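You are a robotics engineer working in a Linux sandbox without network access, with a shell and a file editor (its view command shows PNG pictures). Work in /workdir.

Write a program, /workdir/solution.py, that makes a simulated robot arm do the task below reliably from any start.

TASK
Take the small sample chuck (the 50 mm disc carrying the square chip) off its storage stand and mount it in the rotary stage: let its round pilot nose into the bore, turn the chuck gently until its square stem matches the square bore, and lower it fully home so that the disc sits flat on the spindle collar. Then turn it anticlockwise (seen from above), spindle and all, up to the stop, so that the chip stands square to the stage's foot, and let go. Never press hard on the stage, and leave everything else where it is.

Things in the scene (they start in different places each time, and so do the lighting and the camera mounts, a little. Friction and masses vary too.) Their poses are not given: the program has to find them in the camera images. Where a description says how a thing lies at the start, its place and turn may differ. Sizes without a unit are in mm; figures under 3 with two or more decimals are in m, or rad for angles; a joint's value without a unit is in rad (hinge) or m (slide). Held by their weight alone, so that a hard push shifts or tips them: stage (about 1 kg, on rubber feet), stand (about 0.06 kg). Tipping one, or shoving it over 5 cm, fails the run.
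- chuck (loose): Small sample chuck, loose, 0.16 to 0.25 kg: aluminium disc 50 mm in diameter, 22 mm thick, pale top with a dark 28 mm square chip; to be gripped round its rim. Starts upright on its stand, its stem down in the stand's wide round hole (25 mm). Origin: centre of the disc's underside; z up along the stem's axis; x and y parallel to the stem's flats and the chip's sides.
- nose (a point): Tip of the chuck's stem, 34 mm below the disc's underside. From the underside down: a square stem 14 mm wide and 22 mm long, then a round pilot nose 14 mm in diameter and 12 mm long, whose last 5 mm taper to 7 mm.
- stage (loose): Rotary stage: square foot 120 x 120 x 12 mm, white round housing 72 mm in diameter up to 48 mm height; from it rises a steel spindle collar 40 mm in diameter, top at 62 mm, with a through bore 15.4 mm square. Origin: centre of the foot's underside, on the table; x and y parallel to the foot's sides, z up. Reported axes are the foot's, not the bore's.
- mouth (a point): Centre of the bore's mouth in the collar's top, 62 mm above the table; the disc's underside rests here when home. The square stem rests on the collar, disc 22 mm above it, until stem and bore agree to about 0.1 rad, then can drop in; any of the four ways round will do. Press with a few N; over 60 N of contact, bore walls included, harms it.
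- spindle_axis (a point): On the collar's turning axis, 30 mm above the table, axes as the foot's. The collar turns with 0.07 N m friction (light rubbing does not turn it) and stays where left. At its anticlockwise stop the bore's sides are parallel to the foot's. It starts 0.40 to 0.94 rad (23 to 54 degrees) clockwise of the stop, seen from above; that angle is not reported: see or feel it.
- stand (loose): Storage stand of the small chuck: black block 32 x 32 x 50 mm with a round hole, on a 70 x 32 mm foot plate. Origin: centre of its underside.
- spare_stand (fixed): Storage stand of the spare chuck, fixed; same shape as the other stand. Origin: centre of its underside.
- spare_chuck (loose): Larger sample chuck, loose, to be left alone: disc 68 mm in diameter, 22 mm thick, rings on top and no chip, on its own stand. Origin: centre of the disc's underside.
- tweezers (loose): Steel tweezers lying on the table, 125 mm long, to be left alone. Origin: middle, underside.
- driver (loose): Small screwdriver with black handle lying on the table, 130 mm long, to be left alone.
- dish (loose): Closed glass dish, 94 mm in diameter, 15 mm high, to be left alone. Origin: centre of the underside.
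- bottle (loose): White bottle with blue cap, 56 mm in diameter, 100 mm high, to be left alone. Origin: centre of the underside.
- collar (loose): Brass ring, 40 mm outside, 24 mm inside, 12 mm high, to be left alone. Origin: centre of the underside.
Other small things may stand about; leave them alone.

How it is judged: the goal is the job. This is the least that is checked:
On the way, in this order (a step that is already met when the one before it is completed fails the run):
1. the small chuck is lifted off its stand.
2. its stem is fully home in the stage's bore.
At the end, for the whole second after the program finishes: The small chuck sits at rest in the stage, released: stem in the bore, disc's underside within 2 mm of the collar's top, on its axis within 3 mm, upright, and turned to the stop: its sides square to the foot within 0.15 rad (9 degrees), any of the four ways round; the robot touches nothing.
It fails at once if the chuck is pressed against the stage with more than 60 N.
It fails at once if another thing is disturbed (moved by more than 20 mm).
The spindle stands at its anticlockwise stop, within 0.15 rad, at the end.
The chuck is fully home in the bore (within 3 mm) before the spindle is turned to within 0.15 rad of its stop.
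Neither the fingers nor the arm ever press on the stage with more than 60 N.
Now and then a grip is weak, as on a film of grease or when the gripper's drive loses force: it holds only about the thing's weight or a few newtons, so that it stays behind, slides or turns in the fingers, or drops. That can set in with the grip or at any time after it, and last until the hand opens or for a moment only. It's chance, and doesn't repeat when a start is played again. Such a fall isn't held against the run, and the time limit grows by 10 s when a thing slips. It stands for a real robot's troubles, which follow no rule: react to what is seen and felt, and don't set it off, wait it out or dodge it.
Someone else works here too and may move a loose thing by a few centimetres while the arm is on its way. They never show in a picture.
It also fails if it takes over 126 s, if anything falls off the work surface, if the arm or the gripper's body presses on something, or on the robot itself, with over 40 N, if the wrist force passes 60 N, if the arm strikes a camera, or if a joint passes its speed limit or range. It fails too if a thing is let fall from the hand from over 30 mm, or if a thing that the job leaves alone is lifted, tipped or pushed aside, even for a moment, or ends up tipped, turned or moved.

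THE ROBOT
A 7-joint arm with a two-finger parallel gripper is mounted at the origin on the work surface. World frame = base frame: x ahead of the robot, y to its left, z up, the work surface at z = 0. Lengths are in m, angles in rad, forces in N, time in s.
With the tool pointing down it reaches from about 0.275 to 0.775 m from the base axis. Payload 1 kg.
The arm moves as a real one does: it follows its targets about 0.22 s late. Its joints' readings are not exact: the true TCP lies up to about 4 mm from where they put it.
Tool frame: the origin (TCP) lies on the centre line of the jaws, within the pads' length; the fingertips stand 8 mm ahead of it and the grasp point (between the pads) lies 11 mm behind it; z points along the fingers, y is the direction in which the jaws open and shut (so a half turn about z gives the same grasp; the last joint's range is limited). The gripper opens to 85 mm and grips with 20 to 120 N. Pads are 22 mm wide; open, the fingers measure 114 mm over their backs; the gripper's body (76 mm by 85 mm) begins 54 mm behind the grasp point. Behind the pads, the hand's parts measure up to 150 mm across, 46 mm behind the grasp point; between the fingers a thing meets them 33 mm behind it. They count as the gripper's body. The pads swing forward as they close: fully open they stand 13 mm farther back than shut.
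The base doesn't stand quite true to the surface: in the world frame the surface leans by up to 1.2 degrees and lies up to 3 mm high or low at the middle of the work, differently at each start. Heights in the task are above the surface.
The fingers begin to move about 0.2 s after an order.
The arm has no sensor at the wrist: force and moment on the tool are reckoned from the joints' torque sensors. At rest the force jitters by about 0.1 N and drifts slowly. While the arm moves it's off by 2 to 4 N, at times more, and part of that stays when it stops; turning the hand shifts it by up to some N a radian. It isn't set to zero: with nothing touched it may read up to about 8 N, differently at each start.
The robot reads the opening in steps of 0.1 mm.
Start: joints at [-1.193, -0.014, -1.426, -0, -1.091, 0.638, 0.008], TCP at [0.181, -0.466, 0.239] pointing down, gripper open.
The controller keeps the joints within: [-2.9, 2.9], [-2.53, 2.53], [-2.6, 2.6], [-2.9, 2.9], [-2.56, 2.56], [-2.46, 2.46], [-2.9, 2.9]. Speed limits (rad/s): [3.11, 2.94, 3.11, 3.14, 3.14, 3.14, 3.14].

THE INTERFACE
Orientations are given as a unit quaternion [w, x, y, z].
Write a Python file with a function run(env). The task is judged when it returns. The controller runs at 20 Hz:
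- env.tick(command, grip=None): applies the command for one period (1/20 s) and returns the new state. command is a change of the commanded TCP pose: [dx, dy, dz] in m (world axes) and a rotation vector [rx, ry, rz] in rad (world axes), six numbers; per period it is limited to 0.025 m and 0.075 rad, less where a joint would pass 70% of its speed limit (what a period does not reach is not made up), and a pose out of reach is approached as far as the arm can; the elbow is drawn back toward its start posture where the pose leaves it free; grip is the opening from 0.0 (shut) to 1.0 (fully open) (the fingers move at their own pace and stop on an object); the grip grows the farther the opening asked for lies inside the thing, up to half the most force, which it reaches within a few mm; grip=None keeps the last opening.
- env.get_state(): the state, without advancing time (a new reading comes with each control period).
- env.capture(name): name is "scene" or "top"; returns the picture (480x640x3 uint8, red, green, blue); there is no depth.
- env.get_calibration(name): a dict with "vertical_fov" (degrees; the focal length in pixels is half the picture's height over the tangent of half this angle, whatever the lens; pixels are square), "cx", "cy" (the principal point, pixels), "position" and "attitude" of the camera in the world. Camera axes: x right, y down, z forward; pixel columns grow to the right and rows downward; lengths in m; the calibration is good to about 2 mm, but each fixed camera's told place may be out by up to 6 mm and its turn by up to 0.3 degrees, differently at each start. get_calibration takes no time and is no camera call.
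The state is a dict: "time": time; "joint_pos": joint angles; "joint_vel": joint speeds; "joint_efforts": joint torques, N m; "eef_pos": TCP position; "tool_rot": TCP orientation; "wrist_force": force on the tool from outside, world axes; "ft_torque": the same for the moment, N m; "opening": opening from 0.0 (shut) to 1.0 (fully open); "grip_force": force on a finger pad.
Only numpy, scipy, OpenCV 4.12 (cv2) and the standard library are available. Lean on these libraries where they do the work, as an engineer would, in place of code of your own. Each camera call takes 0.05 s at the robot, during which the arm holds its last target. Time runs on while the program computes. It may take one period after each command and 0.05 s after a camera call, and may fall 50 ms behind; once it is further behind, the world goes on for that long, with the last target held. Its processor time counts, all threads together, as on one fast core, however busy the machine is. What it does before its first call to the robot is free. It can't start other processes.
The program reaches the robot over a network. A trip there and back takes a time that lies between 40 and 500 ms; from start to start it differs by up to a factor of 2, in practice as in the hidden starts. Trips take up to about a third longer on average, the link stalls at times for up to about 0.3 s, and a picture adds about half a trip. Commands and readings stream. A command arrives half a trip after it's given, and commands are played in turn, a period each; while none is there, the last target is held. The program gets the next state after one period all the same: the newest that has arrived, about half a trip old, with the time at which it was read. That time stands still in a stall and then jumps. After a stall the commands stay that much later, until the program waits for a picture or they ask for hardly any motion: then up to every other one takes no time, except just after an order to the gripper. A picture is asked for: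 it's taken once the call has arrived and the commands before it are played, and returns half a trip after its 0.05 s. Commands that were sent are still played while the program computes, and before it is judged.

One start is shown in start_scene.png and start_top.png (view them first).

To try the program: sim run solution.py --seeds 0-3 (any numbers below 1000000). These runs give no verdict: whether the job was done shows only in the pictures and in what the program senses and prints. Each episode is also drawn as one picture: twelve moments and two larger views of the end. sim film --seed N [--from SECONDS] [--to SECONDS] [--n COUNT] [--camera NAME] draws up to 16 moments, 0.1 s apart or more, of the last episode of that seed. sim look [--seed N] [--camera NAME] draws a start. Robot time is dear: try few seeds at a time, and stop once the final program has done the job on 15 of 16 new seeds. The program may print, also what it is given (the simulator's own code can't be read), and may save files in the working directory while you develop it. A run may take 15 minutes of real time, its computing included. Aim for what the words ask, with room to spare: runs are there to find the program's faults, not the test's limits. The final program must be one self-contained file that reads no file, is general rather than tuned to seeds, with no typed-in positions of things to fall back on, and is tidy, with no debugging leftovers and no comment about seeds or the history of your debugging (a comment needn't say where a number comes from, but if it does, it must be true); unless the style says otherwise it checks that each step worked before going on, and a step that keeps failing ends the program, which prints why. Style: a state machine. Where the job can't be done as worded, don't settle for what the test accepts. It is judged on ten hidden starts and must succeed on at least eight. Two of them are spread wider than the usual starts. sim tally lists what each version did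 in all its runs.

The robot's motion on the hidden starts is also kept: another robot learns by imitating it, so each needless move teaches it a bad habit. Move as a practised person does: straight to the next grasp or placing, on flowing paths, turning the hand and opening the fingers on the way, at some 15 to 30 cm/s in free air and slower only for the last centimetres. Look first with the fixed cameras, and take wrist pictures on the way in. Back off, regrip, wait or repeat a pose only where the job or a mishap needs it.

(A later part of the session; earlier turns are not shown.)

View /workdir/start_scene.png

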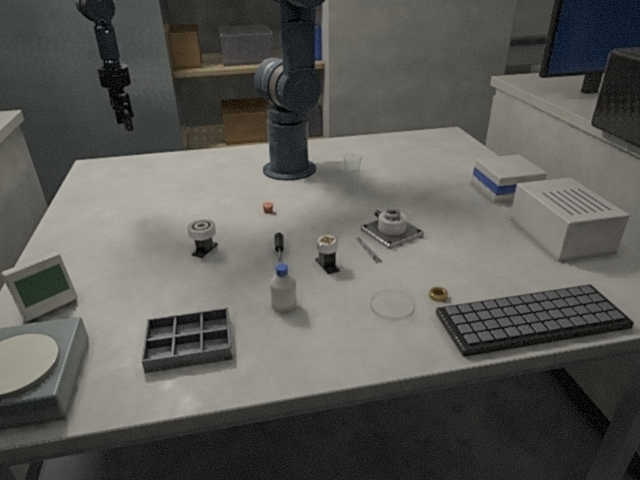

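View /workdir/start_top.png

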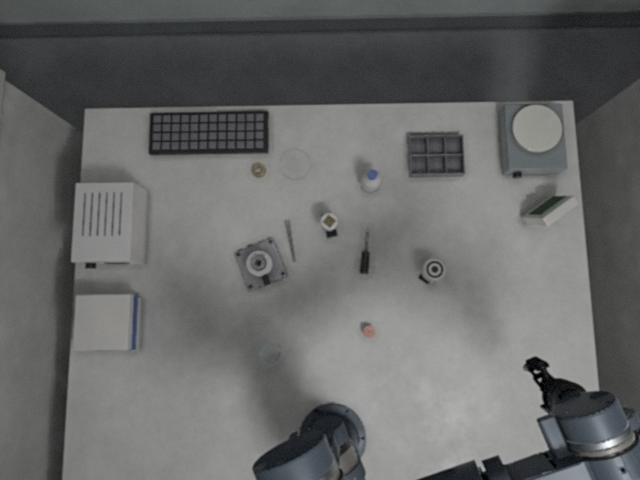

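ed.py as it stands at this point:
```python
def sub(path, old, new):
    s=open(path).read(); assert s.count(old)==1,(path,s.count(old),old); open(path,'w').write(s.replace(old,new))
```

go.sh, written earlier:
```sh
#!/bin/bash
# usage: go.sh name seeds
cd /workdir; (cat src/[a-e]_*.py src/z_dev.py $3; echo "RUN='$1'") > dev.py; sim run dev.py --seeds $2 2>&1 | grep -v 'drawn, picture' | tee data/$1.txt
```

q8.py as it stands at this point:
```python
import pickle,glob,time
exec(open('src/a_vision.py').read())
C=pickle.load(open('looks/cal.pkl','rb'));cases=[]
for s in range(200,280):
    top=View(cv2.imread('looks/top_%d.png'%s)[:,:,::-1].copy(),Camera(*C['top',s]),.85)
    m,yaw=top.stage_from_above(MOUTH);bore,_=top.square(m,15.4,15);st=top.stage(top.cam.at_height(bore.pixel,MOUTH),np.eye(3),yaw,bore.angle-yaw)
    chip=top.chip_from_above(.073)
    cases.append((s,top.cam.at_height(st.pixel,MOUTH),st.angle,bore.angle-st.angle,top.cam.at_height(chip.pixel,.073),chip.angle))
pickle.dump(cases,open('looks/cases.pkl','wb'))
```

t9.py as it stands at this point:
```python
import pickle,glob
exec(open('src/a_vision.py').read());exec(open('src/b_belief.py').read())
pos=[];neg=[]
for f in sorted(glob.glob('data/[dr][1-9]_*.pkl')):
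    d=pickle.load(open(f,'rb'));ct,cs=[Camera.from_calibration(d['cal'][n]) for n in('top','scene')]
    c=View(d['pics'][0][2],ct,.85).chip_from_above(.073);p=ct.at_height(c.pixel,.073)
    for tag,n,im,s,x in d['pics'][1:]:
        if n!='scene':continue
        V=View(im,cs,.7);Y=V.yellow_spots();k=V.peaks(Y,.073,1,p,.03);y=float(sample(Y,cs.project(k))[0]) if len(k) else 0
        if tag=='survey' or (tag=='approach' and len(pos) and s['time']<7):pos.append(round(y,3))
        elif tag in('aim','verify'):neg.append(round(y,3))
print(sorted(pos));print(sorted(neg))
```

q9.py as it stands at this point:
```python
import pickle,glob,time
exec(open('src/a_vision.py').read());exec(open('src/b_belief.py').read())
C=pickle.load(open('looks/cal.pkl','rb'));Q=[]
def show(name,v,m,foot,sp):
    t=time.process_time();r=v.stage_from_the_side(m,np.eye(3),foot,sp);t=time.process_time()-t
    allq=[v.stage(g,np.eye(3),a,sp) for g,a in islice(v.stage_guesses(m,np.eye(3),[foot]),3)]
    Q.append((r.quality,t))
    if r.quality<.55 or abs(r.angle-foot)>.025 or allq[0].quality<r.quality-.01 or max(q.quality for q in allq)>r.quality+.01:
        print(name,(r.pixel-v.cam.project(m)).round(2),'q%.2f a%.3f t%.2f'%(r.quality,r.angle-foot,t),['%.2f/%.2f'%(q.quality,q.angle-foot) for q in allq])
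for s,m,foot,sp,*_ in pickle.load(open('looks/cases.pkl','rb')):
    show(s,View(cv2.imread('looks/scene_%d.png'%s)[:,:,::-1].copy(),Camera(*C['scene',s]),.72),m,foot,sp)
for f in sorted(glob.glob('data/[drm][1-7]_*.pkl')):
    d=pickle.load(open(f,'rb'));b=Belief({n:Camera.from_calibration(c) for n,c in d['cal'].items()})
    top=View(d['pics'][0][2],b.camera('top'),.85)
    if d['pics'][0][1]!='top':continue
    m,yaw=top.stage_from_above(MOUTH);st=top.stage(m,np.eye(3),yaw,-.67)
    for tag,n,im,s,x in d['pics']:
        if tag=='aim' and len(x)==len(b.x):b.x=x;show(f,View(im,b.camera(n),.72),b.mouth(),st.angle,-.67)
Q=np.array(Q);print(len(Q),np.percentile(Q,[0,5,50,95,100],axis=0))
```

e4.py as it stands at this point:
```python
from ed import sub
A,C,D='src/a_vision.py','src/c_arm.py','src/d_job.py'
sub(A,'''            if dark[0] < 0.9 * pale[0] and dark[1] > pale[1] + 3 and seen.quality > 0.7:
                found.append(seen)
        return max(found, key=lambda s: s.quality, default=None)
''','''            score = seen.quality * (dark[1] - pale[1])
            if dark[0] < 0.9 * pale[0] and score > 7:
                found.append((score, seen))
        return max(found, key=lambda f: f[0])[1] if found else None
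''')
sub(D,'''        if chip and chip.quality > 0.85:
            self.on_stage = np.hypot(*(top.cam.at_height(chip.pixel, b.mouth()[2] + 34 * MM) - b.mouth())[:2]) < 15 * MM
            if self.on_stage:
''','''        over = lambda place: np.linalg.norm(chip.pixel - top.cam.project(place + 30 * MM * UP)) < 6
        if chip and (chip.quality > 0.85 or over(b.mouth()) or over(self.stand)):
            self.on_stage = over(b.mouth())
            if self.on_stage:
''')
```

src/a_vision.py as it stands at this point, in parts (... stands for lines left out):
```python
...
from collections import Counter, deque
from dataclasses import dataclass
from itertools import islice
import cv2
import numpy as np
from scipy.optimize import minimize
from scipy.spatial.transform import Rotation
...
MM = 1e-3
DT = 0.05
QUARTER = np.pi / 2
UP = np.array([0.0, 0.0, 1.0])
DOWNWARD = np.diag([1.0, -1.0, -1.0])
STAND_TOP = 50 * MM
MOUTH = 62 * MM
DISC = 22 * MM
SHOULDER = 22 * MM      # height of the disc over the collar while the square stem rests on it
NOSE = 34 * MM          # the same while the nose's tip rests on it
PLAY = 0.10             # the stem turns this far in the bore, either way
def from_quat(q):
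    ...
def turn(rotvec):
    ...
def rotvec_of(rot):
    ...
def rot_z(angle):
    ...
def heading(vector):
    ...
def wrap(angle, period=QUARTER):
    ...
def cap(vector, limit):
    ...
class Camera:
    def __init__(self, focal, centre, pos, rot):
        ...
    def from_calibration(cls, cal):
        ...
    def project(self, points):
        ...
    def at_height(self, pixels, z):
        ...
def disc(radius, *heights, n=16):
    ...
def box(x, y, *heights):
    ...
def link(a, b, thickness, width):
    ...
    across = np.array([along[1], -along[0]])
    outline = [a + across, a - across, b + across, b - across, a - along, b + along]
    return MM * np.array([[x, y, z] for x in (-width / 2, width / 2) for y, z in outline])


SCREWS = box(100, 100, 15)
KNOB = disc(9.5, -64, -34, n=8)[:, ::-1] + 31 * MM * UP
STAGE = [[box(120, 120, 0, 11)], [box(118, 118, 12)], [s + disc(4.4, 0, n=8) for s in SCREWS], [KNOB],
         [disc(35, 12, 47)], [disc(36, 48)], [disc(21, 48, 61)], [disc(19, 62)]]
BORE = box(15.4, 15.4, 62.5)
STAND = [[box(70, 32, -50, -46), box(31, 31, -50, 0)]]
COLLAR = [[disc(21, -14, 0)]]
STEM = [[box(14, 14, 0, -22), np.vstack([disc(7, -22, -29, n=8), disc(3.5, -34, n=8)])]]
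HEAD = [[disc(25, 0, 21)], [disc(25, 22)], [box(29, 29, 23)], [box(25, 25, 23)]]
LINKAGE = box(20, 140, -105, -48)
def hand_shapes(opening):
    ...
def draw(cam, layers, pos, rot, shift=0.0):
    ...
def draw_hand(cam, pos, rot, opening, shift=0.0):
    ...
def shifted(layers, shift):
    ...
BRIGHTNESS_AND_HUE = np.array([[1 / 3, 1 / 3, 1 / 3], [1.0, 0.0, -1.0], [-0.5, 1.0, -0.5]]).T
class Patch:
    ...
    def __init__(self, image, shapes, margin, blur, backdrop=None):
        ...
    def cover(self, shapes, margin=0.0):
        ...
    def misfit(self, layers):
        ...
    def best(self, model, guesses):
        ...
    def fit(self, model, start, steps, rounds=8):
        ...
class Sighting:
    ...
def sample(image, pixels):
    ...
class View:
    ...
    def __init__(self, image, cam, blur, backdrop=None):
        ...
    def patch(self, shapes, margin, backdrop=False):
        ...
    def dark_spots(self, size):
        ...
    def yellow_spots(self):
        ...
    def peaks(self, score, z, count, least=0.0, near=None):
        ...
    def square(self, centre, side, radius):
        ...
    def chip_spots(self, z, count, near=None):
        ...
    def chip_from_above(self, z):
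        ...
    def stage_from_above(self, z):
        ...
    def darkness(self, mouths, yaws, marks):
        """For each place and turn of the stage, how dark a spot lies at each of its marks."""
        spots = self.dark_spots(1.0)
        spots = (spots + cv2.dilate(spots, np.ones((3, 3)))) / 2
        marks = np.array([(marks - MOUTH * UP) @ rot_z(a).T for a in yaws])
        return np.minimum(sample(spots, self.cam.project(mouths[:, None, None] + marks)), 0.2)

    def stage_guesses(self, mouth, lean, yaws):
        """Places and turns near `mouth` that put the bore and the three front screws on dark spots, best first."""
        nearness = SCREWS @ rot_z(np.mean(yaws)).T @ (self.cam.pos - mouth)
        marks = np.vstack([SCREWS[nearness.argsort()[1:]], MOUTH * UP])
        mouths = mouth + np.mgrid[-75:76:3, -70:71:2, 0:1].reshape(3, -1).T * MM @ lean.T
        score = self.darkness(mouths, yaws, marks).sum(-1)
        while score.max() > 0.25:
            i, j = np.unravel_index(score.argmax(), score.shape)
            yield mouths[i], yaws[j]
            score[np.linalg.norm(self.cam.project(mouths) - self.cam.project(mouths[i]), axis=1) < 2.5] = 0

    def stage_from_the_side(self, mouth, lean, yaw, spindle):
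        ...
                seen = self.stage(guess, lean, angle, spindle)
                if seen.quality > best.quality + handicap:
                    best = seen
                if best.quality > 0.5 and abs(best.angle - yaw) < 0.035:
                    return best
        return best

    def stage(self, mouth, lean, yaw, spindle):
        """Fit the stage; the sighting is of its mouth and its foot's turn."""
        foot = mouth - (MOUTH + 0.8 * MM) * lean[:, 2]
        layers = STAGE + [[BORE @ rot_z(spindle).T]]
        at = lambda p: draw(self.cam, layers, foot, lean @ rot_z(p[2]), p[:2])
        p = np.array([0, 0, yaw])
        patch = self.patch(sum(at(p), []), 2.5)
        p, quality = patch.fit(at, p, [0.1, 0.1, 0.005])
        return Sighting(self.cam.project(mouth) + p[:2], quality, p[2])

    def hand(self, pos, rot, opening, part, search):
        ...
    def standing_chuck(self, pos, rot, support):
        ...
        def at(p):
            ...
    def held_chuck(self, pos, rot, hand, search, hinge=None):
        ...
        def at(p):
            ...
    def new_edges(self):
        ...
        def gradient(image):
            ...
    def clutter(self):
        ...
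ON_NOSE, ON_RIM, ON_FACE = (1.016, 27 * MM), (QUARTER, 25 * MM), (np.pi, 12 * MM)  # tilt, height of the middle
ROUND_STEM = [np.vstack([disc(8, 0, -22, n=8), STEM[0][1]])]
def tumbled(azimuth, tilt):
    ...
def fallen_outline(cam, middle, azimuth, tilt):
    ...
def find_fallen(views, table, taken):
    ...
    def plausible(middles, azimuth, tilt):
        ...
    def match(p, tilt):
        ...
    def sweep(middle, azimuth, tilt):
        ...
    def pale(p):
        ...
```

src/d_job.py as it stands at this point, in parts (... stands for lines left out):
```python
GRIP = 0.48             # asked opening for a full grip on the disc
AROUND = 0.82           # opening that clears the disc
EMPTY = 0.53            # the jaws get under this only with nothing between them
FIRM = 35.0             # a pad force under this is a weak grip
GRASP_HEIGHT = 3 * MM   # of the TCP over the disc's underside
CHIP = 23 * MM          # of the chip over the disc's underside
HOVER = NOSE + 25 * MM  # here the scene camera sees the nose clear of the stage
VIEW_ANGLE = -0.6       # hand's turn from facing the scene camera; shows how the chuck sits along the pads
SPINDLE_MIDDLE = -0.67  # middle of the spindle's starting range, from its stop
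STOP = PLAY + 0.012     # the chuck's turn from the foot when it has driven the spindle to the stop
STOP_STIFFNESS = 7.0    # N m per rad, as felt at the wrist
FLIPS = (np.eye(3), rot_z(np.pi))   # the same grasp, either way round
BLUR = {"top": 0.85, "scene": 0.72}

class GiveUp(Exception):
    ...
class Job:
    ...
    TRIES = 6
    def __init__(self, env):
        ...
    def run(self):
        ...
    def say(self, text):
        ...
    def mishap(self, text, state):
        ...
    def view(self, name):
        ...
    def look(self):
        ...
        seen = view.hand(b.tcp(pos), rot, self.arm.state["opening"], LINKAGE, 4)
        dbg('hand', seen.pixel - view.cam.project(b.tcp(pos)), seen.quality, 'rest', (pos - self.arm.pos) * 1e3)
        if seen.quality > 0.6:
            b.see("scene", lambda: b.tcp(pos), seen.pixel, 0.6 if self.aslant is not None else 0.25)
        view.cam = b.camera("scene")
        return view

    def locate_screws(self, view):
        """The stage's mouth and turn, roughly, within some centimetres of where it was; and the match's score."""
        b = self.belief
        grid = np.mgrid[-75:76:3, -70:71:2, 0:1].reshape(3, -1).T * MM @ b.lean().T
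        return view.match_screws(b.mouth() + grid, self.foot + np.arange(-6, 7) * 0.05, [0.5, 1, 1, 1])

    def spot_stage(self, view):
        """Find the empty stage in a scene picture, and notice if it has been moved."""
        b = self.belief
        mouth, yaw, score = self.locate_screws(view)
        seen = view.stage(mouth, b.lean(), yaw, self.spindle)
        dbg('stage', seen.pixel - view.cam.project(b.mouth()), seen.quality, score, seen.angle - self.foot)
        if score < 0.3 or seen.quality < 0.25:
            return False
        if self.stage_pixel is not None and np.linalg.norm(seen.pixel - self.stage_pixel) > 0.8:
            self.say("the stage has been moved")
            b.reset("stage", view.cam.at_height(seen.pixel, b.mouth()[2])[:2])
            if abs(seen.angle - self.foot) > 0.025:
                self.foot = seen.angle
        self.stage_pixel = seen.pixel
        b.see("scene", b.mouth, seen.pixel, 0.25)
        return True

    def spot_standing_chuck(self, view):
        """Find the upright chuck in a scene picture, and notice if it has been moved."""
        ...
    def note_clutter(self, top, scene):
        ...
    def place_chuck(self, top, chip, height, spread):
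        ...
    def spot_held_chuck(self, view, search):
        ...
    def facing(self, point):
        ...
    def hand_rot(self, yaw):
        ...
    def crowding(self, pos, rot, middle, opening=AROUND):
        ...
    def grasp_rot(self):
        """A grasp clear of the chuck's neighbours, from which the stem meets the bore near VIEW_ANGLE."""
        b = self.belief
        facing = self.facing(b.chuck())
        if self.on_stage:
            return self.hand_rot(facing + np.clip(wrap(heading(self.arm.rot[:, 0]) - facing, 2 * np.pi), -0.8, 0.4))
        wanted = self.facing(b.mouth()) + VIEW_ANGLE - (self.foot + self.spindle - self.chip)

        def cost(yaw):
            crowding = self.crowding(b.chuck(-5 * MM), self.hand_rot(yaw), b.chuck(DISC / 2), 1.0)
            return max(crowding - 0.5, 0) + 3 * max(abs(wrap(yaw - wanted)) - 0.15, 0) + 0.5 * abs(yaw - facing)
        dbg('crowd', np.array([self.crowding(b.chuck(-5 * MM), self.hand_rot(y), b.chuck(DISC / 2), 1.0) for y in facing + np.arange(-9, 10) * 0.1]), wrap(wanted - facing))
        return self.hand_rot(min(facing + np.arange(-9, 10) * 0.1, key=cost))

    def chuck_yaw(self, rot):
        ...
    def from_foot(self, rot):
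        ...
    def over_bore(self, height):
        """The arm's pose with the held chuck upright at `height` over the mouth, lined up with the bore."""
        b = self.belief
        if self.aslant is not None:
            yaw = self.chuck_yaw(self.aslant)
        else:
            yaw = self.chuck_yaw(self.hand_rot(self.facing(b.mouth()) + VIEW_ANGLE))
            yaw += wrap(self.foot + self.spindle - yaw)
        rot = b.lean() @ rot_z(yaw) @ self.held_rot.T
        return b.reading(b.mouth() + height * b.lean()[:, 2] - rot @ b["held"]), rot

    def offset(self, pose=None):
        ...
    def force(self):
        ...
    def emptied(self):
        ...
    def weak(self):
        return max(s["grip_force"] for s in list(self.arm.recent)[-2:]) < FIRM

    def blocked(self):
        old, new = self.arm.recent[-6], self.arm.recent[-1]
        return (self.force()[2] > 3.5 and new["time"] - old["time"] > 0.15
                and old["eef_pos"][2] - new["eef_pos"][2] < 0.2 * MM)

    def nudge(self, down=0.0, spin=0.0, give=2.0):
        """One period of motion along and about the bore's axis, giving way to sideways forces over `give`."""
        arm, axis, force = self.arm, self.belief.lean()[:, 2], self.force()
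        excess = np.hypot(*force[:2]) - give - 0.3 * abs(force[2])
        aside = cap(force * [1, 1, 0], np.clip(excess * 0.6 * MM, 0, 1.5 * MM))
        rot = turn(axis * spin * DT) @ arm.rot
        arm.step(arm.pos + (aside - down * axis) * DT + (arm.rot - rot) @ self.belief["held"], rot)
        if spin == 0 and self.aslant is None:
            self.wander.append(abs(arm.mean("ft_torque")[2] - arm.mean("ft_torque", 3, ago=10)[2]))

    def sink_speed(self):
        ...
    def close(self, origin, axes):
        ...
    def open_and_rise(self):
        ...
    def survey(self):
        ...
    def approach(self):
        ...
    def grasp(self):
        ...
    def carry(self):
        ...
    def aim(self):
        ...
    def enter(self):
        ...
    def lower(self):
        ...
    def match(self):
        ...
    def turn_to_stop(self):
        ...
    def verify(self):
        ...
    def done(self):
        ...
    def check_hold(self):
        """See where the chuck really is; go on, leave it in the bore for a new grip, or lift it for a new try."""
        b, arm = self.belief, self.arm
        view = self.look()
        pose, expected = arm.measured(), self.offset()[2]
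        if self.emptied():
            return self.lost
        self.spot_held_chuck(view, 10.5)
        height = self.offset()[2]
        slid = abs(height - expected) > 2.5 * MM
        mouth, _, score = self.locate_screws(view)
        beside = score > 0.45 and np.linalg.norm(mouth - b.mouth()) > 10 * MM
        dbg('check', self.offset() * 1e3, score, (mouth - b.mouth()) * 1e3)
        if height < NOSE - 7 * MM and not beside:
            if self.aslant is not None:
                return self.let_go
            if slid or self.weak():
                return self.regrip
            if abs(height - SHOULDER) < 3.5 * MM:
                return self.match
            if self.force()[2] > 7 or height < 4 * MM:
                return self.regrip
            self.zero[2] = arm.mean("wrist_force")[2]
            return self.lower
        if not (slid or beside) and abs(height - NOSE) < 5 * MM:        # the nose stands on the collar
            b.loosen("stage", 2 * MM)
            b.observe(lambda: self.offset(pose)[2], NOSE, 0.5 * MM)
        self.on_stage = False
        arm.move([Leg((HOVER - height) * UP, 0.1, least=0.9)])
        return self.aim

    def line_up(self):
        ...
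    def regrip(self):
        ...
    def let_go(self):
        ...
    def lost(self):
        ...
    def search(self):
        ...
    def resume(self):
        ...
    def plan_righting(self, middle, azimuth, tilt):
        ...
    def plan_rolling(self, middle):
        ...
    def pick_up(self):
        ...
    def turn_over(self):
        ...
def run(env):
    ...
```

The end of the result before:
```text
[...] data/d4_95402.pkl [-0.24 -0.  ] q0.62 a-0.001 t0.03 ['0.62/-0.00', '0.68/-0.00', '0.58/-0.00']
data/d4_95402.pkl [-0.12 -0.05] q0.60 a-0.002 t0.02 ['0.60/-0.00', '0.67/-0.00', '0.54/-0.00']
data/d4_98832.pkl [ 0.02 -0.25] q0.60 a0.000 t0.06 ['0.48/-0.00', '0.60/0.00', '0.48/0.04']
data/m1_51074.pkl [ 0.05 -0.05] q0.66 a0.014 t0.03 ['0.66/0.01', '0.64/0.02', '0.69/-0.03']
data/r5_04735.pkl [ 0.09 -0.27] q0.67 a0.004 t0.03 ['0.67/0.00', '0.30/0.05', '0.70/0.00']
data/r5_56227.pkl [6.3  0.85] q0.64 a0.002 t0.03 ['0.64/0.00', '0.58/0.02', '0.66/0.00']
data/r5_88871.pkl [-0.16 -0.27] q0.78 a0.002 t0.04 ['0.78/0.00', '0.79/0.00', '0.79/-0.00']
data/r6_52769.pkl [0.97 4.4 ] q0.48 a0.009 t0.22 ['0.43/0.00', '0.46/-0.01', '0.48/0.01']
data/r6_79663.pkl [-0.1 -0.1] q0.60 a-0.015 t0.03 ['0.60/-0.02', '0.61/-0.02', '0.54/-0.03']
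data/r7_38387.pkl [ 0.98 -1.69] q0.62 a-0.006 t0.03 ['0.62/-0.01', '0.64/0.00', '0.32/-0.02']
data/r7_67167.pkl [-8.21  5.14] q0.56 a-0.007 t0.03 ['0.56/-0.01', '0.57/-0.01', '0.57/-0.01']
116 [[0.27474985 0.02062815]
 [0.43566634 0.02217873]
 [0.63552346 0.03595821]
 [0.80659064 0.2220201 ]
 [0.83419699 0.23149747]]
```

```bash
cd /workdir && cat > q10.py <<'EOF'
import pickle,glob,time
exec(open('src/a_vision.py').read());exec(open('src/b_belief.py').read())
C=pickle.load(open('looks/cal.pkl','rb'));T=[];E=[]
def show(name,v,m,foot,sp):
    r=v.stage_from_the_side(m,np.eye(3),foot,sp)
    r2=v.stage(v.cam.at_height(r.pixel,m[2]),np.eye(3),r.angle,sp);r3=v.stage(v.cam.at_height(r2.pixel,m[2]),np.eye(3),r2.angle,sp)
    E.append((np.linalg.norm(r2.pixel-r.pixel),np.linalg.norm(r3.pixel-r2.pixel)))
    if r.quality<.48:
        u,w=r.pixel.astype(int)+[0,10];R=36;S=5
        z=cv2.resize(v.image[w-R:w+R,u-R:u+R,::-1],None,fx=S,fy=S,interpolation=cv2.INTER_CUBIC);mm=v.cam.at_height(r2.pixel,m[2])
        for q in v.cam.project(mm+np.vstack([SCREWS-MOUTH*UP,[0,0,0]])@rot_z(r2.angle).T):cv2.circle(z,tuple(((q-[u-R,w-R]+.5)*S).astype(int)),2,(0,0,255),-1)
        cv2.putText(z,'%s %.2f'%(name,r.quality),(0,15),0,.6,(0,0,255));T.append(z)
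for s,m,foot,sp,*_ in pickle.load(open('looks/cases.pkl','rb')):
    show(s,View(cv2.imread('looks/scene_%d.png'%s)[:,:,::-1].copy(),Camera(*C['scene',s]),.72),m,foot,sp)
for f in ['data/d1_77265.pkl']:
    d=pickle.load(open(f,'rb'));b=Belief({n:Camera.from_calibration(c) for n,c in d['cal'].items()})
    for tag,n,im,s,x in d['pics']:
        if tag=='aim':b.x=x;show('d1',View(im,b.camera(n),.72),b.mouth(),d['attrs']['foot'],-.67)
print(np.percentile(E,[50,90,100],axis=0))
while len(T)%5:T.append(T[0]*0)
cv2.imwrite('z.png',cv2.vconcat([cv2.hconcat(T[i:i+5]) for i in range(0,len(T),5)]))
EOF
python3 q10.py
```

View /workdir/z.png

```text
[[0.04324395 0.00804628]
 [0.10771213 0.02647564]
 [0.86947921 0.09265517]]
```

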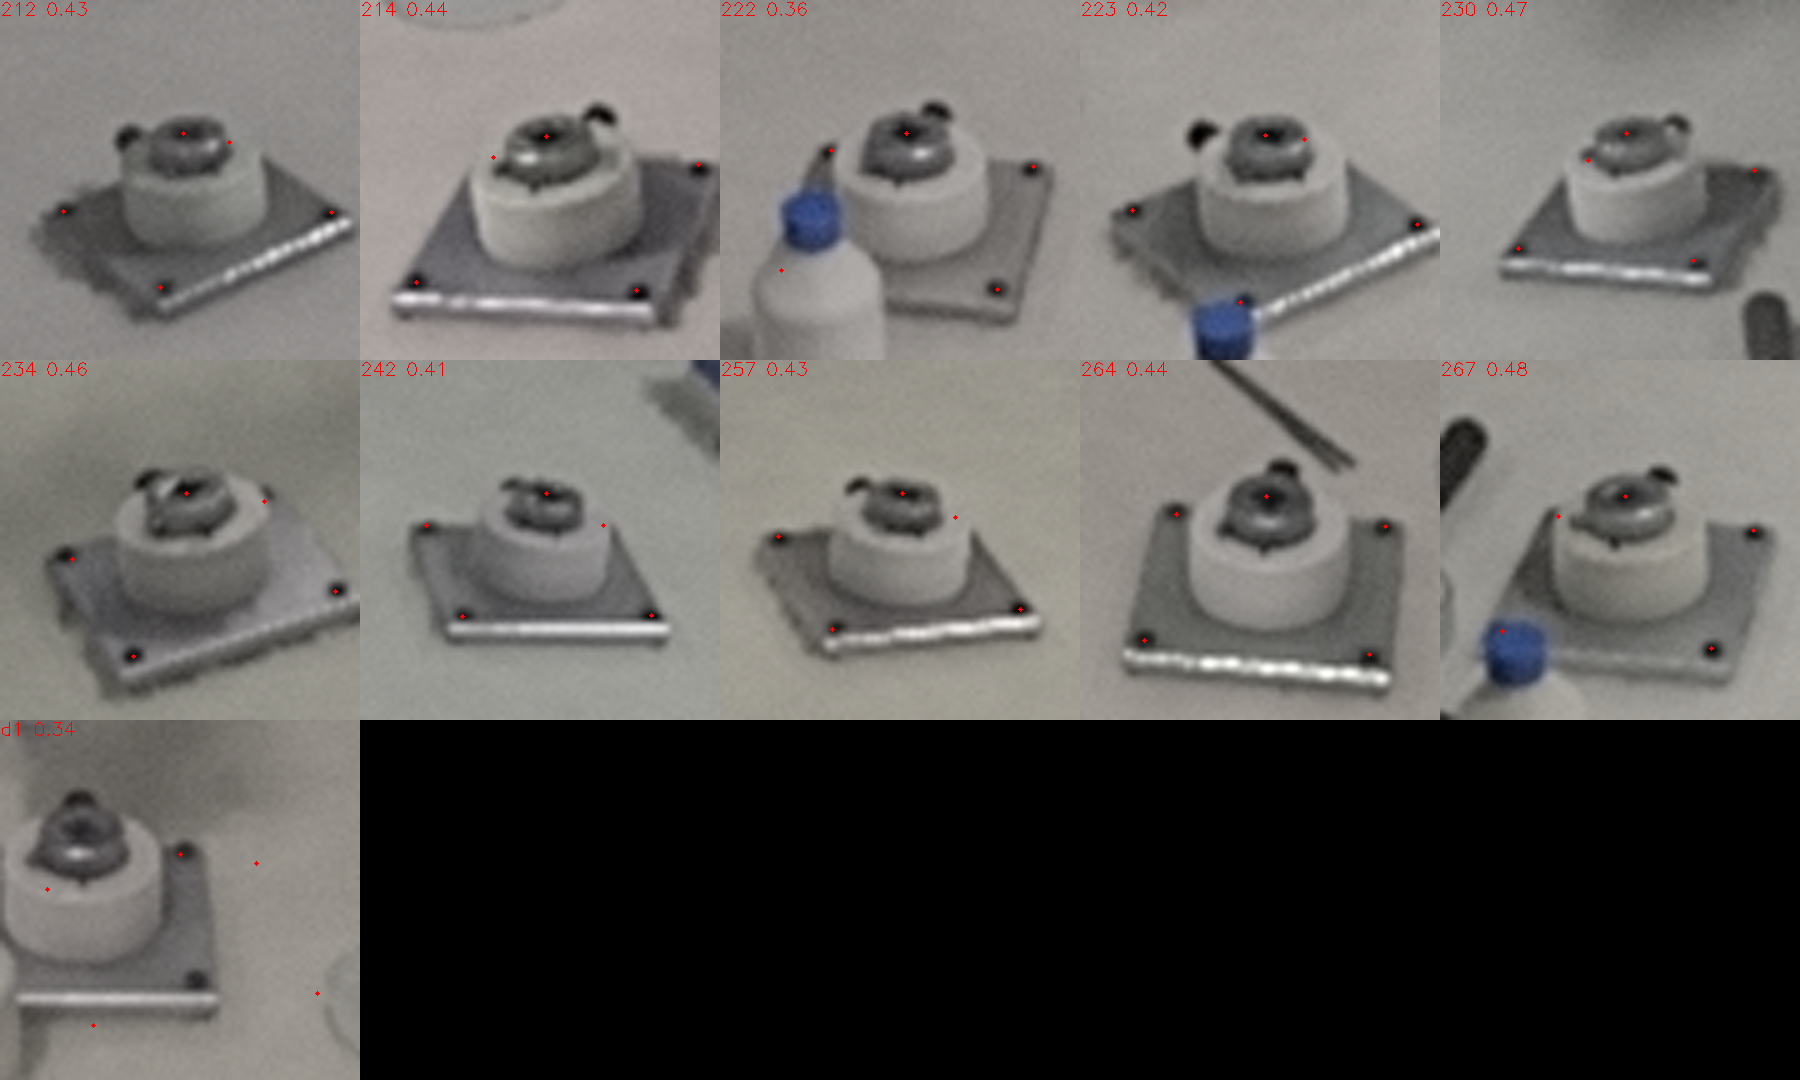

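```bash
cd /workdir && cat > q11.py <<'EOF'
import pickle,glob,time
exec(open('src/a_vision.py').read());exec(open('src/b_belief.py').read())
d=pickle.load(open('data/d1_77265.pkl','rb'));b=Belief({n:Camera.from_calibration(c) for n,c in d['cal'].items()});T=[]
print('\n'.join(d['text']))
for k,(tag,n,im,s,x) in enumerate(d['pics']):
    if tag=='aim' or k==1:
        b.x=d['pics'][3][4];v=View(im,b.camera(n),.72);u,w=v.cam.project(b.mouth()).astype(int);R=60;S=7
        z=cv2.resize(v.image[w-R:w+R,u-R:u+R,::-1],None,fx=S,fy=S,interpolation=cv2.INTER_CUBIC)
        for i,(g,a) in enumerate(islice(v.stage_guesses(b.mouth(),np.eye(3),[d['attrs']['foot']]),6)):
            q=v.cam.project(g);cv2.putText(z,str(i),tuple(((q-[u-R,w-R]+.5)*S).astype(int)),0,.6,(0,0,255))
            print(i,v.darkness(g[None],[a],np.vstack([SCREWS,MOUTH*UP])).round(2),v.stage(g,np.eye(3),a,-.67).quality)
        T.append(z)
cv2.imwrite('z.png',cv2.hconcat(T))
EOF
python3 q11.py
```

View /workdir/z.png

```text
survey
          tophand [2.15 1.45] 0.848 spindle -0.750 foot 6.119 chip 1.294
          stage [ 1.71 -2.34] 0.303 0.601 0.016
          chuck [ 1.54 -1.9 ] 0.905 0.028 51.859 124.177
approach
          hand [-0.38  1.92] 0.895 rest [ 0.2  -0.42  0.96]
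          chuck [-0.02 -0.04] 0.873 0.023 51.482 125.367
grasp
          held [-0.47 -0.    4.67] table [ 3.51  0.07 -0.55] alpha -0.011
carry
          dropped at 21
lost
          chuck [ 0.42 -0.51] 0.924 -0.000 53.089 129.322
approach
          hand [-0.01  0.03] 0.892 rest [ 0.31 -0.31  1.05]
          chuck [ 0.37 -0.33] 0.896 -0.047 52.614 129.479
grasp
          held [-0.15 -0.    4.53] table [ 3.57 -0.03 -0.65] alpha -0.011
carry
aim
          hand [-0.51 -0.18] 0.887 rest [-0.51 -0.58  1.3 ]
          heldseen [0.69 0.  ] 0.860 -0.029 [ 97.51   5.24 119.52   5.17 140.82   8.38 130.87   8.98  58.04  24.68  71.2    2.3 ]
          stage [9.25 4.62] 0.259 0.601 0.027
the stage has been moved
          held [-1.21 -0.1   5.21] table [ 3.08 -0.11 -0.65]
enter
          inbore [-0.04 -0.33 26.94] [-0.82  0.21  0.48]
lower
          blocked [0.41 0.4  9.6 ] [ 0.55 -3.59  4.77]
          blocked [0.42 0.78 2.67] [ 0.25 -4.41  5.4 ]
turn_to_stop
          stop 0.121 False wander 0.065
search
          chip Sighting(pixel=array([349.05, 200.59]), quality=np.float64(0.9662900091593334), angle=np.float64(-0.12236732059270397))
          chuck [ 0.32 -1.91] 0.797 -0.039 55.998 125.759
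          found [657.44 -63.09  63.48] 0.015
done
0 [[[0.2  0.2  0.   0.2  0.19]]] 0.3037907236781111
1 [[[ 0.2   0.2  -0.02  0.19  0.13]]] 0.3085446111774297
2 [[[0.15 0.   0.12 0.   0.2 ]]] 0.2914400882299564
3 [[[ 0.12 -0.    0.1   0.    0.2 ]]] 0.24477644294705825
4 [[[ 0.13  0.08 -0.    0.12  0.16]]] 0.11916183735591956
5 [[[-0.01 -0.    0.15  0.02  0.2 ]]] 0.3358856034021417
0 [[[ 0.2   0.2  -0.    0.2   0.19]]] 0.26351675021406706
1 [[[ 0.19  0.    0.08 -0.    0.2 ]]] 0.3476946355165026
2 [[[-0.    0.    0.2   0.2   0.04]]] 0.1663618346468252
3 [[[ 0.2   0.15 -0.01  0.13  0.1 ]]] 0.30634606157857613
4 [[[ 0.14 -0.    0.09 -0.    0.2 ]]] 0.3647857233484817
5 [[[0.1  0.17 0.   0.09 0.16]]] 0.24445179413902152
```

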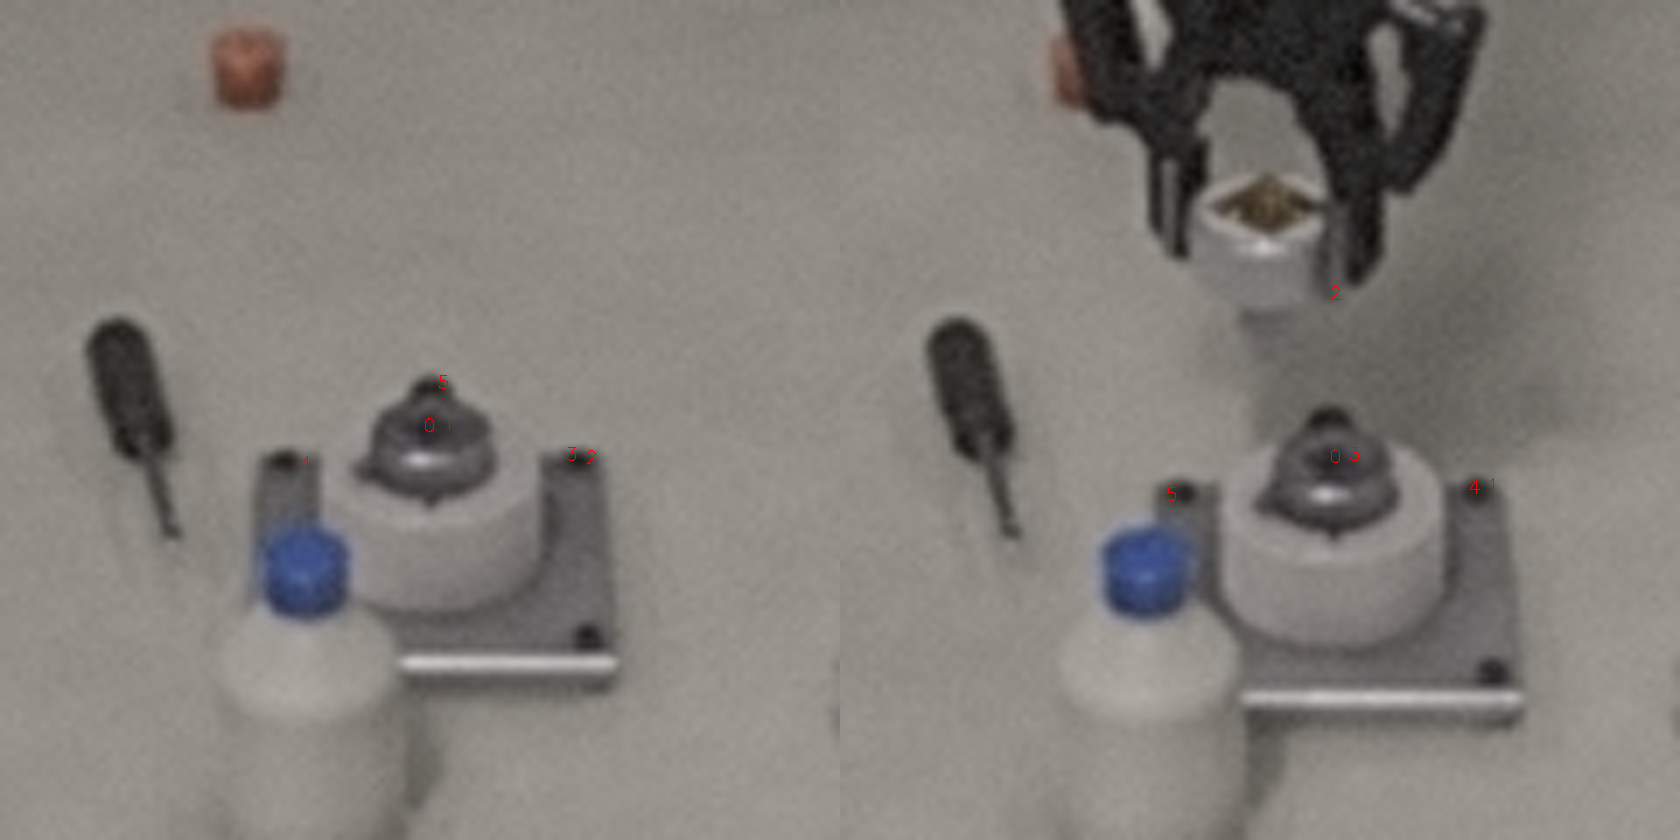

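```bash
cd /workdir && cat > e8.py <<'EOF'
from ed import sub
A,C,D='src/a_vision.py','src/c_arm.py','src/d_job.py'
s=open(A).read()
i=s.index('    def stage_guesses(');j=s.index('    def stage(self')
s=s[:i]+'''    def marks_in_view(self, mouth, yaw):
        """The bore, and the screws that the housing does not hide."""
        towards, across, _ = (SCREWS @ rot_z(yaw - heading(self.cam.pos - mouth)).T).T
        return np.vstack([SCREWS[(towards > 0) | (np.abs(across) > 43 * MM)], MOUTH * UP])

    def stage_guesses(self, mouth, lean, yaws):
        """Places and turns near `mouth` that put the bore and the screws on dark spots, best first."""
        mouths = mouth + np.mgrid[-75:76:3, -70:71:2, 0:1].reshape(3, -1).T * MM @ lean.T
        pixels = self.cam.project(mouths)
        score = self.darkness(mouths, yaws, self.marks_in_view(mouth, np.mean(yaws))).sum(-1)
        while score.max() > 0.25:
            i, j = np.unravel_index(score.argmax(), score.shape)
            yield mouths[i], yaws[j]
            score[np.linalg.norm(pixels - pixels[i], axis=1) < 2.5] = 0

    def stage_from_the_side(self, mouth, lean, yaw, spindle):
        """The stage within some centimetres of `mouth`: turned as before, or clearly otherwise; or None."""
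        best, best_merit, marks = None, 0.7, self.marks_in_view(mouth, yaw)
        for yaws, handicap in (([yaw], 0.0), (yaw + np.arange(-6, 7) * 0.05, 0.15)):
            for guess, angle in islice(self.stage_guesses(mouth, lean, yaws), 3):
                seen = self.stage(guess, lean, angle, spindle)
                fitted = self.cam.at_height(seen.pixel, guess[2])
                merit = seen.quality + 4 * self.darkness(fitted[None], [seen.angle], marks).mean() - handicap
                if merit > best_merit:
                    best, best_merit = seen, merit
                if best_merit > 1.15 and abs(best.angle - yaw) < 0.035:
                    return best
        return best

'''+s[j:]
open(A,'w').write(s)
sub(A,'''STAGE = [[box(120, 120, 0, 11)], [box(118, 118, 12)], [s + disc(4.4, 0, n=8) for s in SCREWS], [KNOB],
         [disc(35, 12, 47)],''','''FACES = [box(1, 119, 3, 12) + [x * MM, 0, 0] for x in (-59.5, 59.5)]     # two sides of the foot, which may glint
STAGE = [[box(120, 120, 0, 11)], FACES, [box(118, 118, 12)], [s + disc(4.4, 0, n=8) for s in SCREWS], [KNOB],
         [disc(35, 12, 47)],''')
EOF
python3 e8.py; cat > q9.py <<'EOF'
import pickle,glob,time,sys
src=open('src/a_vision.py').read()
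if len(sys.argv)>1:src=src.replace(*sys.argv[1:3])
exec(src);exec(open('src/b_belief.py').read())
C=pickle.load(open('looks/cal.pkl','rb'));Q=[]
def show(name,v,m,foot,sp):
    t=time.process_time();r=v.stage_from_the_side(m,np.eye(3),foot,sp);t=time.process_time()-t
    mer=lambda r:r.quality+4*v.darkness(v.cam.at_height(r.pixel,m[2])[None],[r.angle],v.marks_in_view(m,foot)).mean()
    allq=[v.stage(g,np.eye(3),a,sp) for ys in([foot],foot+np.arange(-6,7)*.05) for g,a in islice(v.stage_guesses(m,np.eye(3),ys),3)]
    if r is None:print(name,None);return
    wrong=max([mer(q) for q in allq if np.linalg.norm(q.pixel-r.pixel)>1],default=0)
    Q.append((r.quality,mer(r),mer(r)-wrong,abs(r.angle-foot),t))
    if mer(r)<1.05 or abs(r.angle-foot)>.035 or mer(r)-wrong<.2:
        print(name,(r.pixel-v.cam.project(m)).round(2),'q%.2f m%.2f wrong %.2f a%.3f t%.2f'%(r.quality,mer(r),wrong,r.angle-foot,t))
for s,m,foot,sp,*_ in pickle.load(open('looks/cases.pkl','rb')):
    show(s,View(cv2.imread('looks/scene_%d.png'%s)[:,:,::-1].copy(),Camera(*C['scene',s]),.72),m,foot,sp)
for f in sorted(glob.glob('data/[drm][1-7]_*.pkl')):
    d=pickle.load(open(f,'rb'));b=Belief({n:Camera.from_calibration(c) for n,c in d['cal'].items()})
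    top=View(d['pics'][0][2],b.camera('top'),.85)
    if d['pics'][0][1]!='top':continue
    m,yaw=top.stage_from_above(MOUTH);st=top.stage(m,np.eye(3),yaw,-.67)
    for tag,n,im,s,x in d['pics']:
        if tag=='aim' and len(x)==len(b.x):b.x=x;show(f,View(im,b.camera(n),.72),b.mouth(),st.angle,-.67)
Q=np.array(Q);print(len(Q),np.percentile(Q,[0,5,50,95,100],axis=0).round(3))
EOF
python3 q9.py; python3 q9.py 'FACES, [box' '[box'
```

```text
212 [-0.66 -1.19] q0.44 m1.22 wrong 1.20 a-0.005 t0.04
222 [-0.63 -1.31] q0.37 m0.98 wrong 0.81 a-0.001 t0.25
230 [-5.42 -1.4 ] q0.53 m1.25 wrong 1.18 a0.012 t0.03
data/d1_77265.pkl [8.8 4.2] q0.27 m0.90 wrong 0.86 a0.012 t0.27
data/d4_98832.pkl [ 0.04 -0.83] q0.54 m1.33 wrong 1.38 a-0.008 t0.05
116 [[ 2.730e-01  9.000e-01 -5.000e-02  0.000e+00  2.400e-02]
 [ 4.380e-01  1.228e+00  2.190e-01  1.000e-03  2.500e-02]
 [ 6.440e-01  1.433e+00  1.107e+00  7.000e-03  4.100e-02]
 [ 8.130e-01  1.603e+00  1.557e+00  2.000e-02  4.800e-02]
 [ 8.340e-01  1.619e+00  1.619e+00  3.400e-02  2.710e-01]]
222 [-0.59 -1.27] q0.36 m0.97 wrong 0.77 a-0.002 t0.20
data/d1_77265.pkl [8.79 4.19] q0.27 m0.90 wrong 0.53 a0.013 t0.22
data/d2_08975.pkl [ 0.15 -0.01] q0.65 m1.45 wrong 1.33 a0.009 t0.04
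data/d4_98832.pkl [ 0.08 -0.28] q0.48 m1.28 wrong 1.21 a-0.001 t0.03
116 [[2.750e-01 9.020e-01 6.500e-02 0.000e+00 2.100e-02]
 [4.220e-01 1.200e+00 3.480e-01 1.000e-03 2.400e-02]
 [6.360e-01 1.421e+00 1.169e+00 7.000e-03 3.600e-02]
 [8.070e-01 1.599e+00 1.552e+00 2.000e-02 4.400e-02]
 [8.340e-01 1.617e+00 1.617e+00 3.300e-02 2.230e-01]]
```

```bash
cd /workdir && cat > e9.py <<'EOF'
from ed import sub
A,C,D='src/a_vision.py','src/c_arm.py','src/d_job.py'
sub(A,'''FACES = [box(1, 119, 3, 12) + [x * MM, 0, 0] for x in (-59.5, 59.5)]     # two sides of the foot, which may glint
''','')
sub(A,'FACES, [box','[box')
sub(A,'''    def stage(self, mouth''','''    def screws_in_place(self, mouth, yaw):
        """Whether at least two of the stage's screws show where they should."""
        mouths = mouth + np.mgrid[-6:7:2, -4:5:2, 0:1].reshape(3, -1).T * MM
        dark = self.darkness(mouths, [yaw], self.marks_in_view(mouth, yaw)[:-1])
        return np.sort(dark, -1)[..., -2].max() > 0.08

    def stage(self, mouth''')
s=open(D).read()
i=s.index('    def locate_screws(');j=s.index('        self.stage_pixel = seen.pixel')
s=s[:i]+'''    def spot_stage(self, view):
        """Find the empty stage in a scene picture, and notice if it has been moved."""
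        b = self.belief
        seen = view.stage_from_the_side(b.mouth(), b.lean(), self.foot, self.spindle)
        if seen is None:
            return False
        dbg('stage', seen.pixel - view.cam.project(b.mouth()), seen.quality, seen.angle - self.foot)
        before, slack = (view.cam.project(b.mouth()), 8) if self.stage_pixel is None else (self.stage_pixel, 0.8)
        if np.linalg.norm(seen.pixel - before) > slack:
            self.say("the stage has been moved")
            b.reset("stage", view.cam.at_height(seen.pixel, b.mouth()[2])[:2])
            if abs(seen.angle - self.foot) > 0.05:
                self.foot = seen.angle
'''+s[j:]
open(D,'w').write(s)
sub(D,'''        mouth, _, score = self.locate_screws(view)
        beside = score > 0.45 and np.linalg.norm(mouth - b.mouth()) > 10 * MM
        dbg('check', self.offset() * 1e3, score, (mouth - b.mouth()) * 1e3)
''','''        beside = not view.screws_in_place(b.mouth(), self.foot)
        dbg('check', self.offset() * 1e3, beside)
''')
sub(D,'''            if self.force()[2] > 7 or height < 4 * MM:
                return self.regrip
''','''            if self.force()[2] > 7 and -5 * MM < height < 6 * MM:       # home, on a stage that was misjudged
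                self.felt_at(0.0, pose)
                return self.turn_to_stop
            if self.force()[2] > 7 or height < 4 * MM:
                return self.regrip
''')
sub(D,'''        if not (slid or beside) and abs(height - NOSE) < 5 * MM:        # the nose stands on the collar
            b.loosen("stage", 2 * MM)
            b.observe(lambda: self.offset(pose)[2], NOSE, 0.5 * MM)
''','''        if not (slid or beside) and -5 * MM < height - NOSE < 15 * MM:  # the nose stands on the collar
            b.loosen("stage", 2 * MM + 2 * abs(height - NOSE))
            self.felt_at(NOSE, pose)
''')
sub(D,'''    def nudge(''','''    def felt_at(self, height, pose):
        """Take in that at this pose the chuck was felt to be at `height` over the mouth."""
        self.belief.loosen("table", [abs(self.offset(pose)[2] - height), 0, 0])
        self.belief.observe(lambda: self.offset(pose)[2], height, 0.5 * MM)

    def nudge(''')
sub(D,'''            yaw = self.chuck_yaw(self.hand_rot(self.facing(b.mouth()) + VIEW_ANGLE))
''','''            yaw = self.chuck_yaw(self.hand_rot(self.facing(b.mouth()) - 0.1))    # never edge-on to the camera
''')
sub(D,'''        if math''' if False else '''VIEW_ANGLE = -0.6 ''','''VIEW_ANGLE = -0.55''')
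sub(D,'''            return max(crowding - 0.5, 0) + 3''','''            return max(crowding - 2, 0) / 4 + 3''')
EOF
python3 e9.py; grep -n "VIEW_ANGLE" src/d_job.py; ./go.sh r8 233,240,203,262
```

```text
12:VIEW_ANGLE = -0.55      # hand's turn from facing the scene camera; shows how the chuck sits along the pads
169:        """A grasp clear of the chuck's neighbours, from which the stem meets the bore near VIEW_ANGLE."""
174:        wanted = self.facing(b.mouth()) + VIEW_ANGLE - (self.foot + self.spindle - self.chip)
seed 233: ran (27.17 s, 0.53 s of it while the program computed)
  peaks (forces smoothed over 0.04 s; joint_speed as a share of its limit): {'wrist_N': 26.35, 'joint_speed': 0.19}
  printed:
    name r8_38387
       0.0 s  survey
              tophand [-0.38  0.17] 0.820 spindle -0.420 foot 0.338 chip 0.618 at [ 0.58 -0.15] [0.54 0.25]
              stage [-1.05 -1.14] 0.660 -0.006
              chuck [-2.17  0.38] 0.948 -0.061 50.746 112.457
       1.1 s  approach
              crowd [ 1.38  4.63 11.88 22.81 29.32 36.18 48.22 59.44 66.36 68.99 69.22 66.17 61.43 56.89 48.16 41.03 30.72 23.8  20.8 ] -0.207
              hand [-0.42  0.05] 0.769 rest [ 0.19 -0.39  0.92]
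              chuck [-0.09  0.01] 0.893 -0.068 50.985 111.668
       5.0 s  grasp
              held [-0.54  0.    4.43] table [-0.35 -0.05  0.41] alpha -0.900
       7.1 s  carry
       9.7 s  aim
              hand [0.62 0.7 ] 0.938 rest [ 0.78 -0.05  1.78]
              heldseen [ 0.18 -0.28] 0.873
              stage [-0.09 -0.28] 0.648 -0.005
              held [-0.91 -0.04  4.1 ] table [ 0.22 -0.04  0.56]
      10.7 s  enter
              inbore [ 0.17 -0.44 26.64] [ 1.53 -2.96  0.48]
      14.2 s  lower
              blocked [ 0.75 -1.42  3.19] [-3.71 -0.12 13.18]
      19.1 s  turn_to_stop
              stop 0.101 wander 0.060
      24.5 s  verify
              hand [0.1  0.37] 0.828 rest [-0.   -0.56  0.12]
              final [ 0.01 -0.26] 0.782 -0.122
      25.6 s  done
seed 240: ran (32.52 s, 0.57 s of it while the program computed)
  peaks (forces smoothed over 0.04 s; joint_speed as a share of its limit): {'wrist_N': 21.12, 'joint_speed': 0.27}
  printed:
    name r8_99098
       0.0 s  survey
              tophand [2.15 2.99] 0.822 spindle -0.920 foot 6.078 chip 1.089 at [ 0.7  -0.05] [0.59 0.3 ]
              stage [-0.78  1.74] 0.835 -0.011
              chuck [-0.08  0.07] 0.916 0.025 34.016 119.916
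       1.0 s  approach
              crowd [ 0.    0.    0.    0.    0.    0.    0.    0.    1.28  4.44  5.91  7.77  8.64 13.27 17.78 20.26 24.75 29.94 40.25] -0.210
              hand [0.02 0.28] 0.891 rest [ 0.24 -0.34  1.12]
              chuck [-0.05  0.06] 0.924 0.028 34.408 125.381
       5.3 s  grasp
              held [-0.62  0.    4.2 ] table [ 0.06  0.13 -0.38] alpha -0.099
       7.4 s  carry
       8.4 s  lost
       9.3 s  approach
              crowd [ 0.    0.    0.    0.    0.    0.    0.    0.    1.04  4.42  5.91  7.65  8.6  13.01 17.44 19.84 24.16 28.85 39.1 ] -0.210
              hand [0.41 0.15] 0.887 rest [ 0.   -0.28  0.76]
              chuck [-0.22 -0.28] 0.912 0.035 36.362 124.100
      11.1 s  grasp
              held [-0.68 -0.    4.71] table [ 0.29  0.17 -0.39] alpha -0.100
      13.0 s  carry
      15.6 s  aim
              hand [-0.13  0.11] 0.928 rest [ 0.2  -0.36  1.08]
              heldseen [0.39 0.08] 0.856
              stage [0.05 0.21] 0.834 -0.013
              held [-1.41 -0.05  5.1 ] table [ 0.08  0.14 -0.41]
      16.5 s  enter
              inbore [ 0.14 -0.11 26.62] [ 1.11 -1.64 -0.49]
      19.7 s  lower
              blocked [ 0.76 -0.65  0.56] [ 1.51 -0.37  5.85]
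      24.4 s  turn_to_stop
              stop 0.093 wander 0.020
      30.0 s  verify
              hand [-0.06  0.42] 0.900 rest [-0.06 -0.44  0.32]
              final [-0.18  0.14] 0.828 -0.018
      31.0 s  done
seed 203: ran (50.46 s, 0.67 s of it while the program computed)
  peaks (forces smoothed over 0.04 s; joint_speed as a share of its limit): {'wrist_N': 28.84, 'joint_speed': 0.23}; upsets: ['stage was moved 23 mm at 10.5 s']
  printed:
    name r8_54700
       0.0 s  survey
              tophand [-2.05  0.34] 0.829 spindle -0.512 foot 5.892 chip 1.184 at [0.54 0.19] [ 0.53 -0.38]
              stage [-3.31 -0.22] 0.804 -0.002
              chuck [-1.86  2.16] 0.887 0.122 23.490 95.640
       0.9 s  approach
              crowd [0.   0.   0.   0.   0.   0.   0.   0.   0.   0.   0.28 1.03 1.32 1.65 0.11 0.38 1.53 1.24 1.03] 0.510
              hand [1.29 0.84] 0.873 rest [ 0.28 -0.3   1.17]
              chuck [0.02 0.01] 0.910 0.106 26.772 107.662
       5.6 s  grasp
              held [-0.47  0.    4.4 ] table [ 0.46 -0.   -0.53] alpha 0.398
       7.6 s  carry
      10.8 s  aim
              hand [-0.17  0.47] 0.872 rest [-0.24  0.05  0.79]
              heldseen [-0.15 -0.93] 0.835
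              stage [ 9.02 -3.7 ] 0.853 0.007
      11.7 s  the stage has been moved
              held [-0.45  0.04  2.91] table [ 1.23  0.03 -0.49]
      11.7 s  enter
              inbore [ 0.12 -0.15 26.97] [-1.32  0.   -0.75]
      15.2 s  lower
              blocked [ 0.35 -0.41  0.74] [-1.49  0.04  3.93]
              blocked [ 0.36 -0.42 -0.18] [-0.58 -0.75  5.26]
      20.8 s  turn_to_stop
      25.6 s  the grip has gone weak
      25.6 s  regrip
      25.9 s  grasp
              held [0.11 0.   5.26] table [ 1.22  0.02 -0.49] alpha 0.054
      27.6 s  lower
              blocked [-0.02  0.08  0.  ] [-1.52  5.81  7.7 ]
      27.6 s  turn_to_stop
      27.9 s  the grip has gone weak
      27.9 s  regrip
      28.2 s  grasp
              held [0.23 0.   4.82] table [ 1.19  0.02 -0.49] alpha 0.060
      29.9 s  lower
              blocked [ 0.04 -0.2   0.  ] [-4.24  6.39 27.79]
      29.9 s  turn_to_stop
      30.1 s  the grip has gone weak
      30.1 s  regrip
      30.4 s  grasp
              held [-0.63  0.    5.65] table [ 1.23  0.02 -0.49] alpha 0.067
      32.2 s  lower
              blocked [ 0.03 -0.13  0.  ] [-7.37  4.42 25.36]
      32.2 s  turn_to_stop
              stop None wander 0.054
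      35.6 s  the stop was not felt clearly where it should be
      35.6 s  search
              chip Sighting(pixel=array([457.99, 253.49]), quality=np.float64(0.8012395055821153), angle=np.float64(1.0789672907532726))
              chuck [-0.34  4.3 ] 0.816 0.057 45.093 113.373
              found [ 519.32 -361.46   62.06] -0.100
      39.0 s  resume
      39.0 s  approach
              hand [-0.29 -0.06] 0.768 rest [ 0.26 -0.5   1.53]
              chuck [-0.02  0.01] 0.803 0.029 45.001 123.773
      41.8 s  grasp
              held [-0.66  0.    4.52] table [ 1.12  0.03 -0.49] alpha -0.799
      43.8 s  lower
              blocked [ 0.13  0.05 -0.01] [-2.25  2.52 16.9 ]
      43.8 s  turn_to_stop
              stop 0.088 wander 0.056
      47.9 s  verify
              hand [-0.01  0.7 ] 0.802 rest [-0.11 -0.26  0.04]
              final [ 0.24 -0.01] 0.796 -0.008
      48.9 s  done
seed 262: ran (29.31 s, 0.54 s of it while the program computed)
  peaks (forces smoothed over 0.04 s; joint_speed as a share of its limit): {'wrist_N': 24.2, 'joint_speed': 0.27}; upsets: ['stage was moved 32 mm at 9.6 s']
  printed:
    name r8_90055
       0.0 s  survey
              tophand [-1.45  2.69] 0.847 spindle -0.773 foot 0.305 chip 0.002 at [ 0.55 -0.13] [0.49 0.24]
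              stage [ 1.04 -0.27] 0.787 0.006
              chuck [1.23 1.68] 0.927 0.038 39.931 114.244
       1.4 s  approach
              crowd [ 0.    0.    0.    0.    0.    0.    0.    0.    0.    0.    0.    0.    0.    0.06  2.42  7.94 14.39 21.09 23.29] -0.394
              hand [0.77 0.47] 0.876 rest [ 0.2  -0.4   0.95]
              chuck [ 0.05 -0.14] 0.923 0.043 37.035 111.344
       5.2 s  grasp
              held [-0.5  -0.    4.34] table [ 0.49 -0.1   0.65] alpha -0.301
       7.5 s  carry
       9.9 s  aim
              hand [ 0.59 -0.48] 0.934 rest [ 0.22 -0.32  0.95]
              heldseen [ 0.35 -0.04] 0.874
              stage [-12.11  -1.17] 0.817 -0.005
      11.1 s  the stage has been moved
              held [-1.8  -0.05  5.16] table [-0.21 -0.1   0.52]
      11.1 s  enter
              inbore [ 0.09 -0.43 26.95] [ 0.85 -0.41  1.26]
      15.0 s  lower
              blocked [ 0.22 -0.29  1.9 ] [ 1.06  1.18 10.56]
      20.3 s  turn_to_stop
              stop 0.114 wander 0.023
      26.6 s  verify
              hand [-0.1   0.73] 0.915 rest [ 0.01 -0.44  0.33]
              final [-0.81 -0.07] 0.891 0.087
      27.7 s  done
4 run
```

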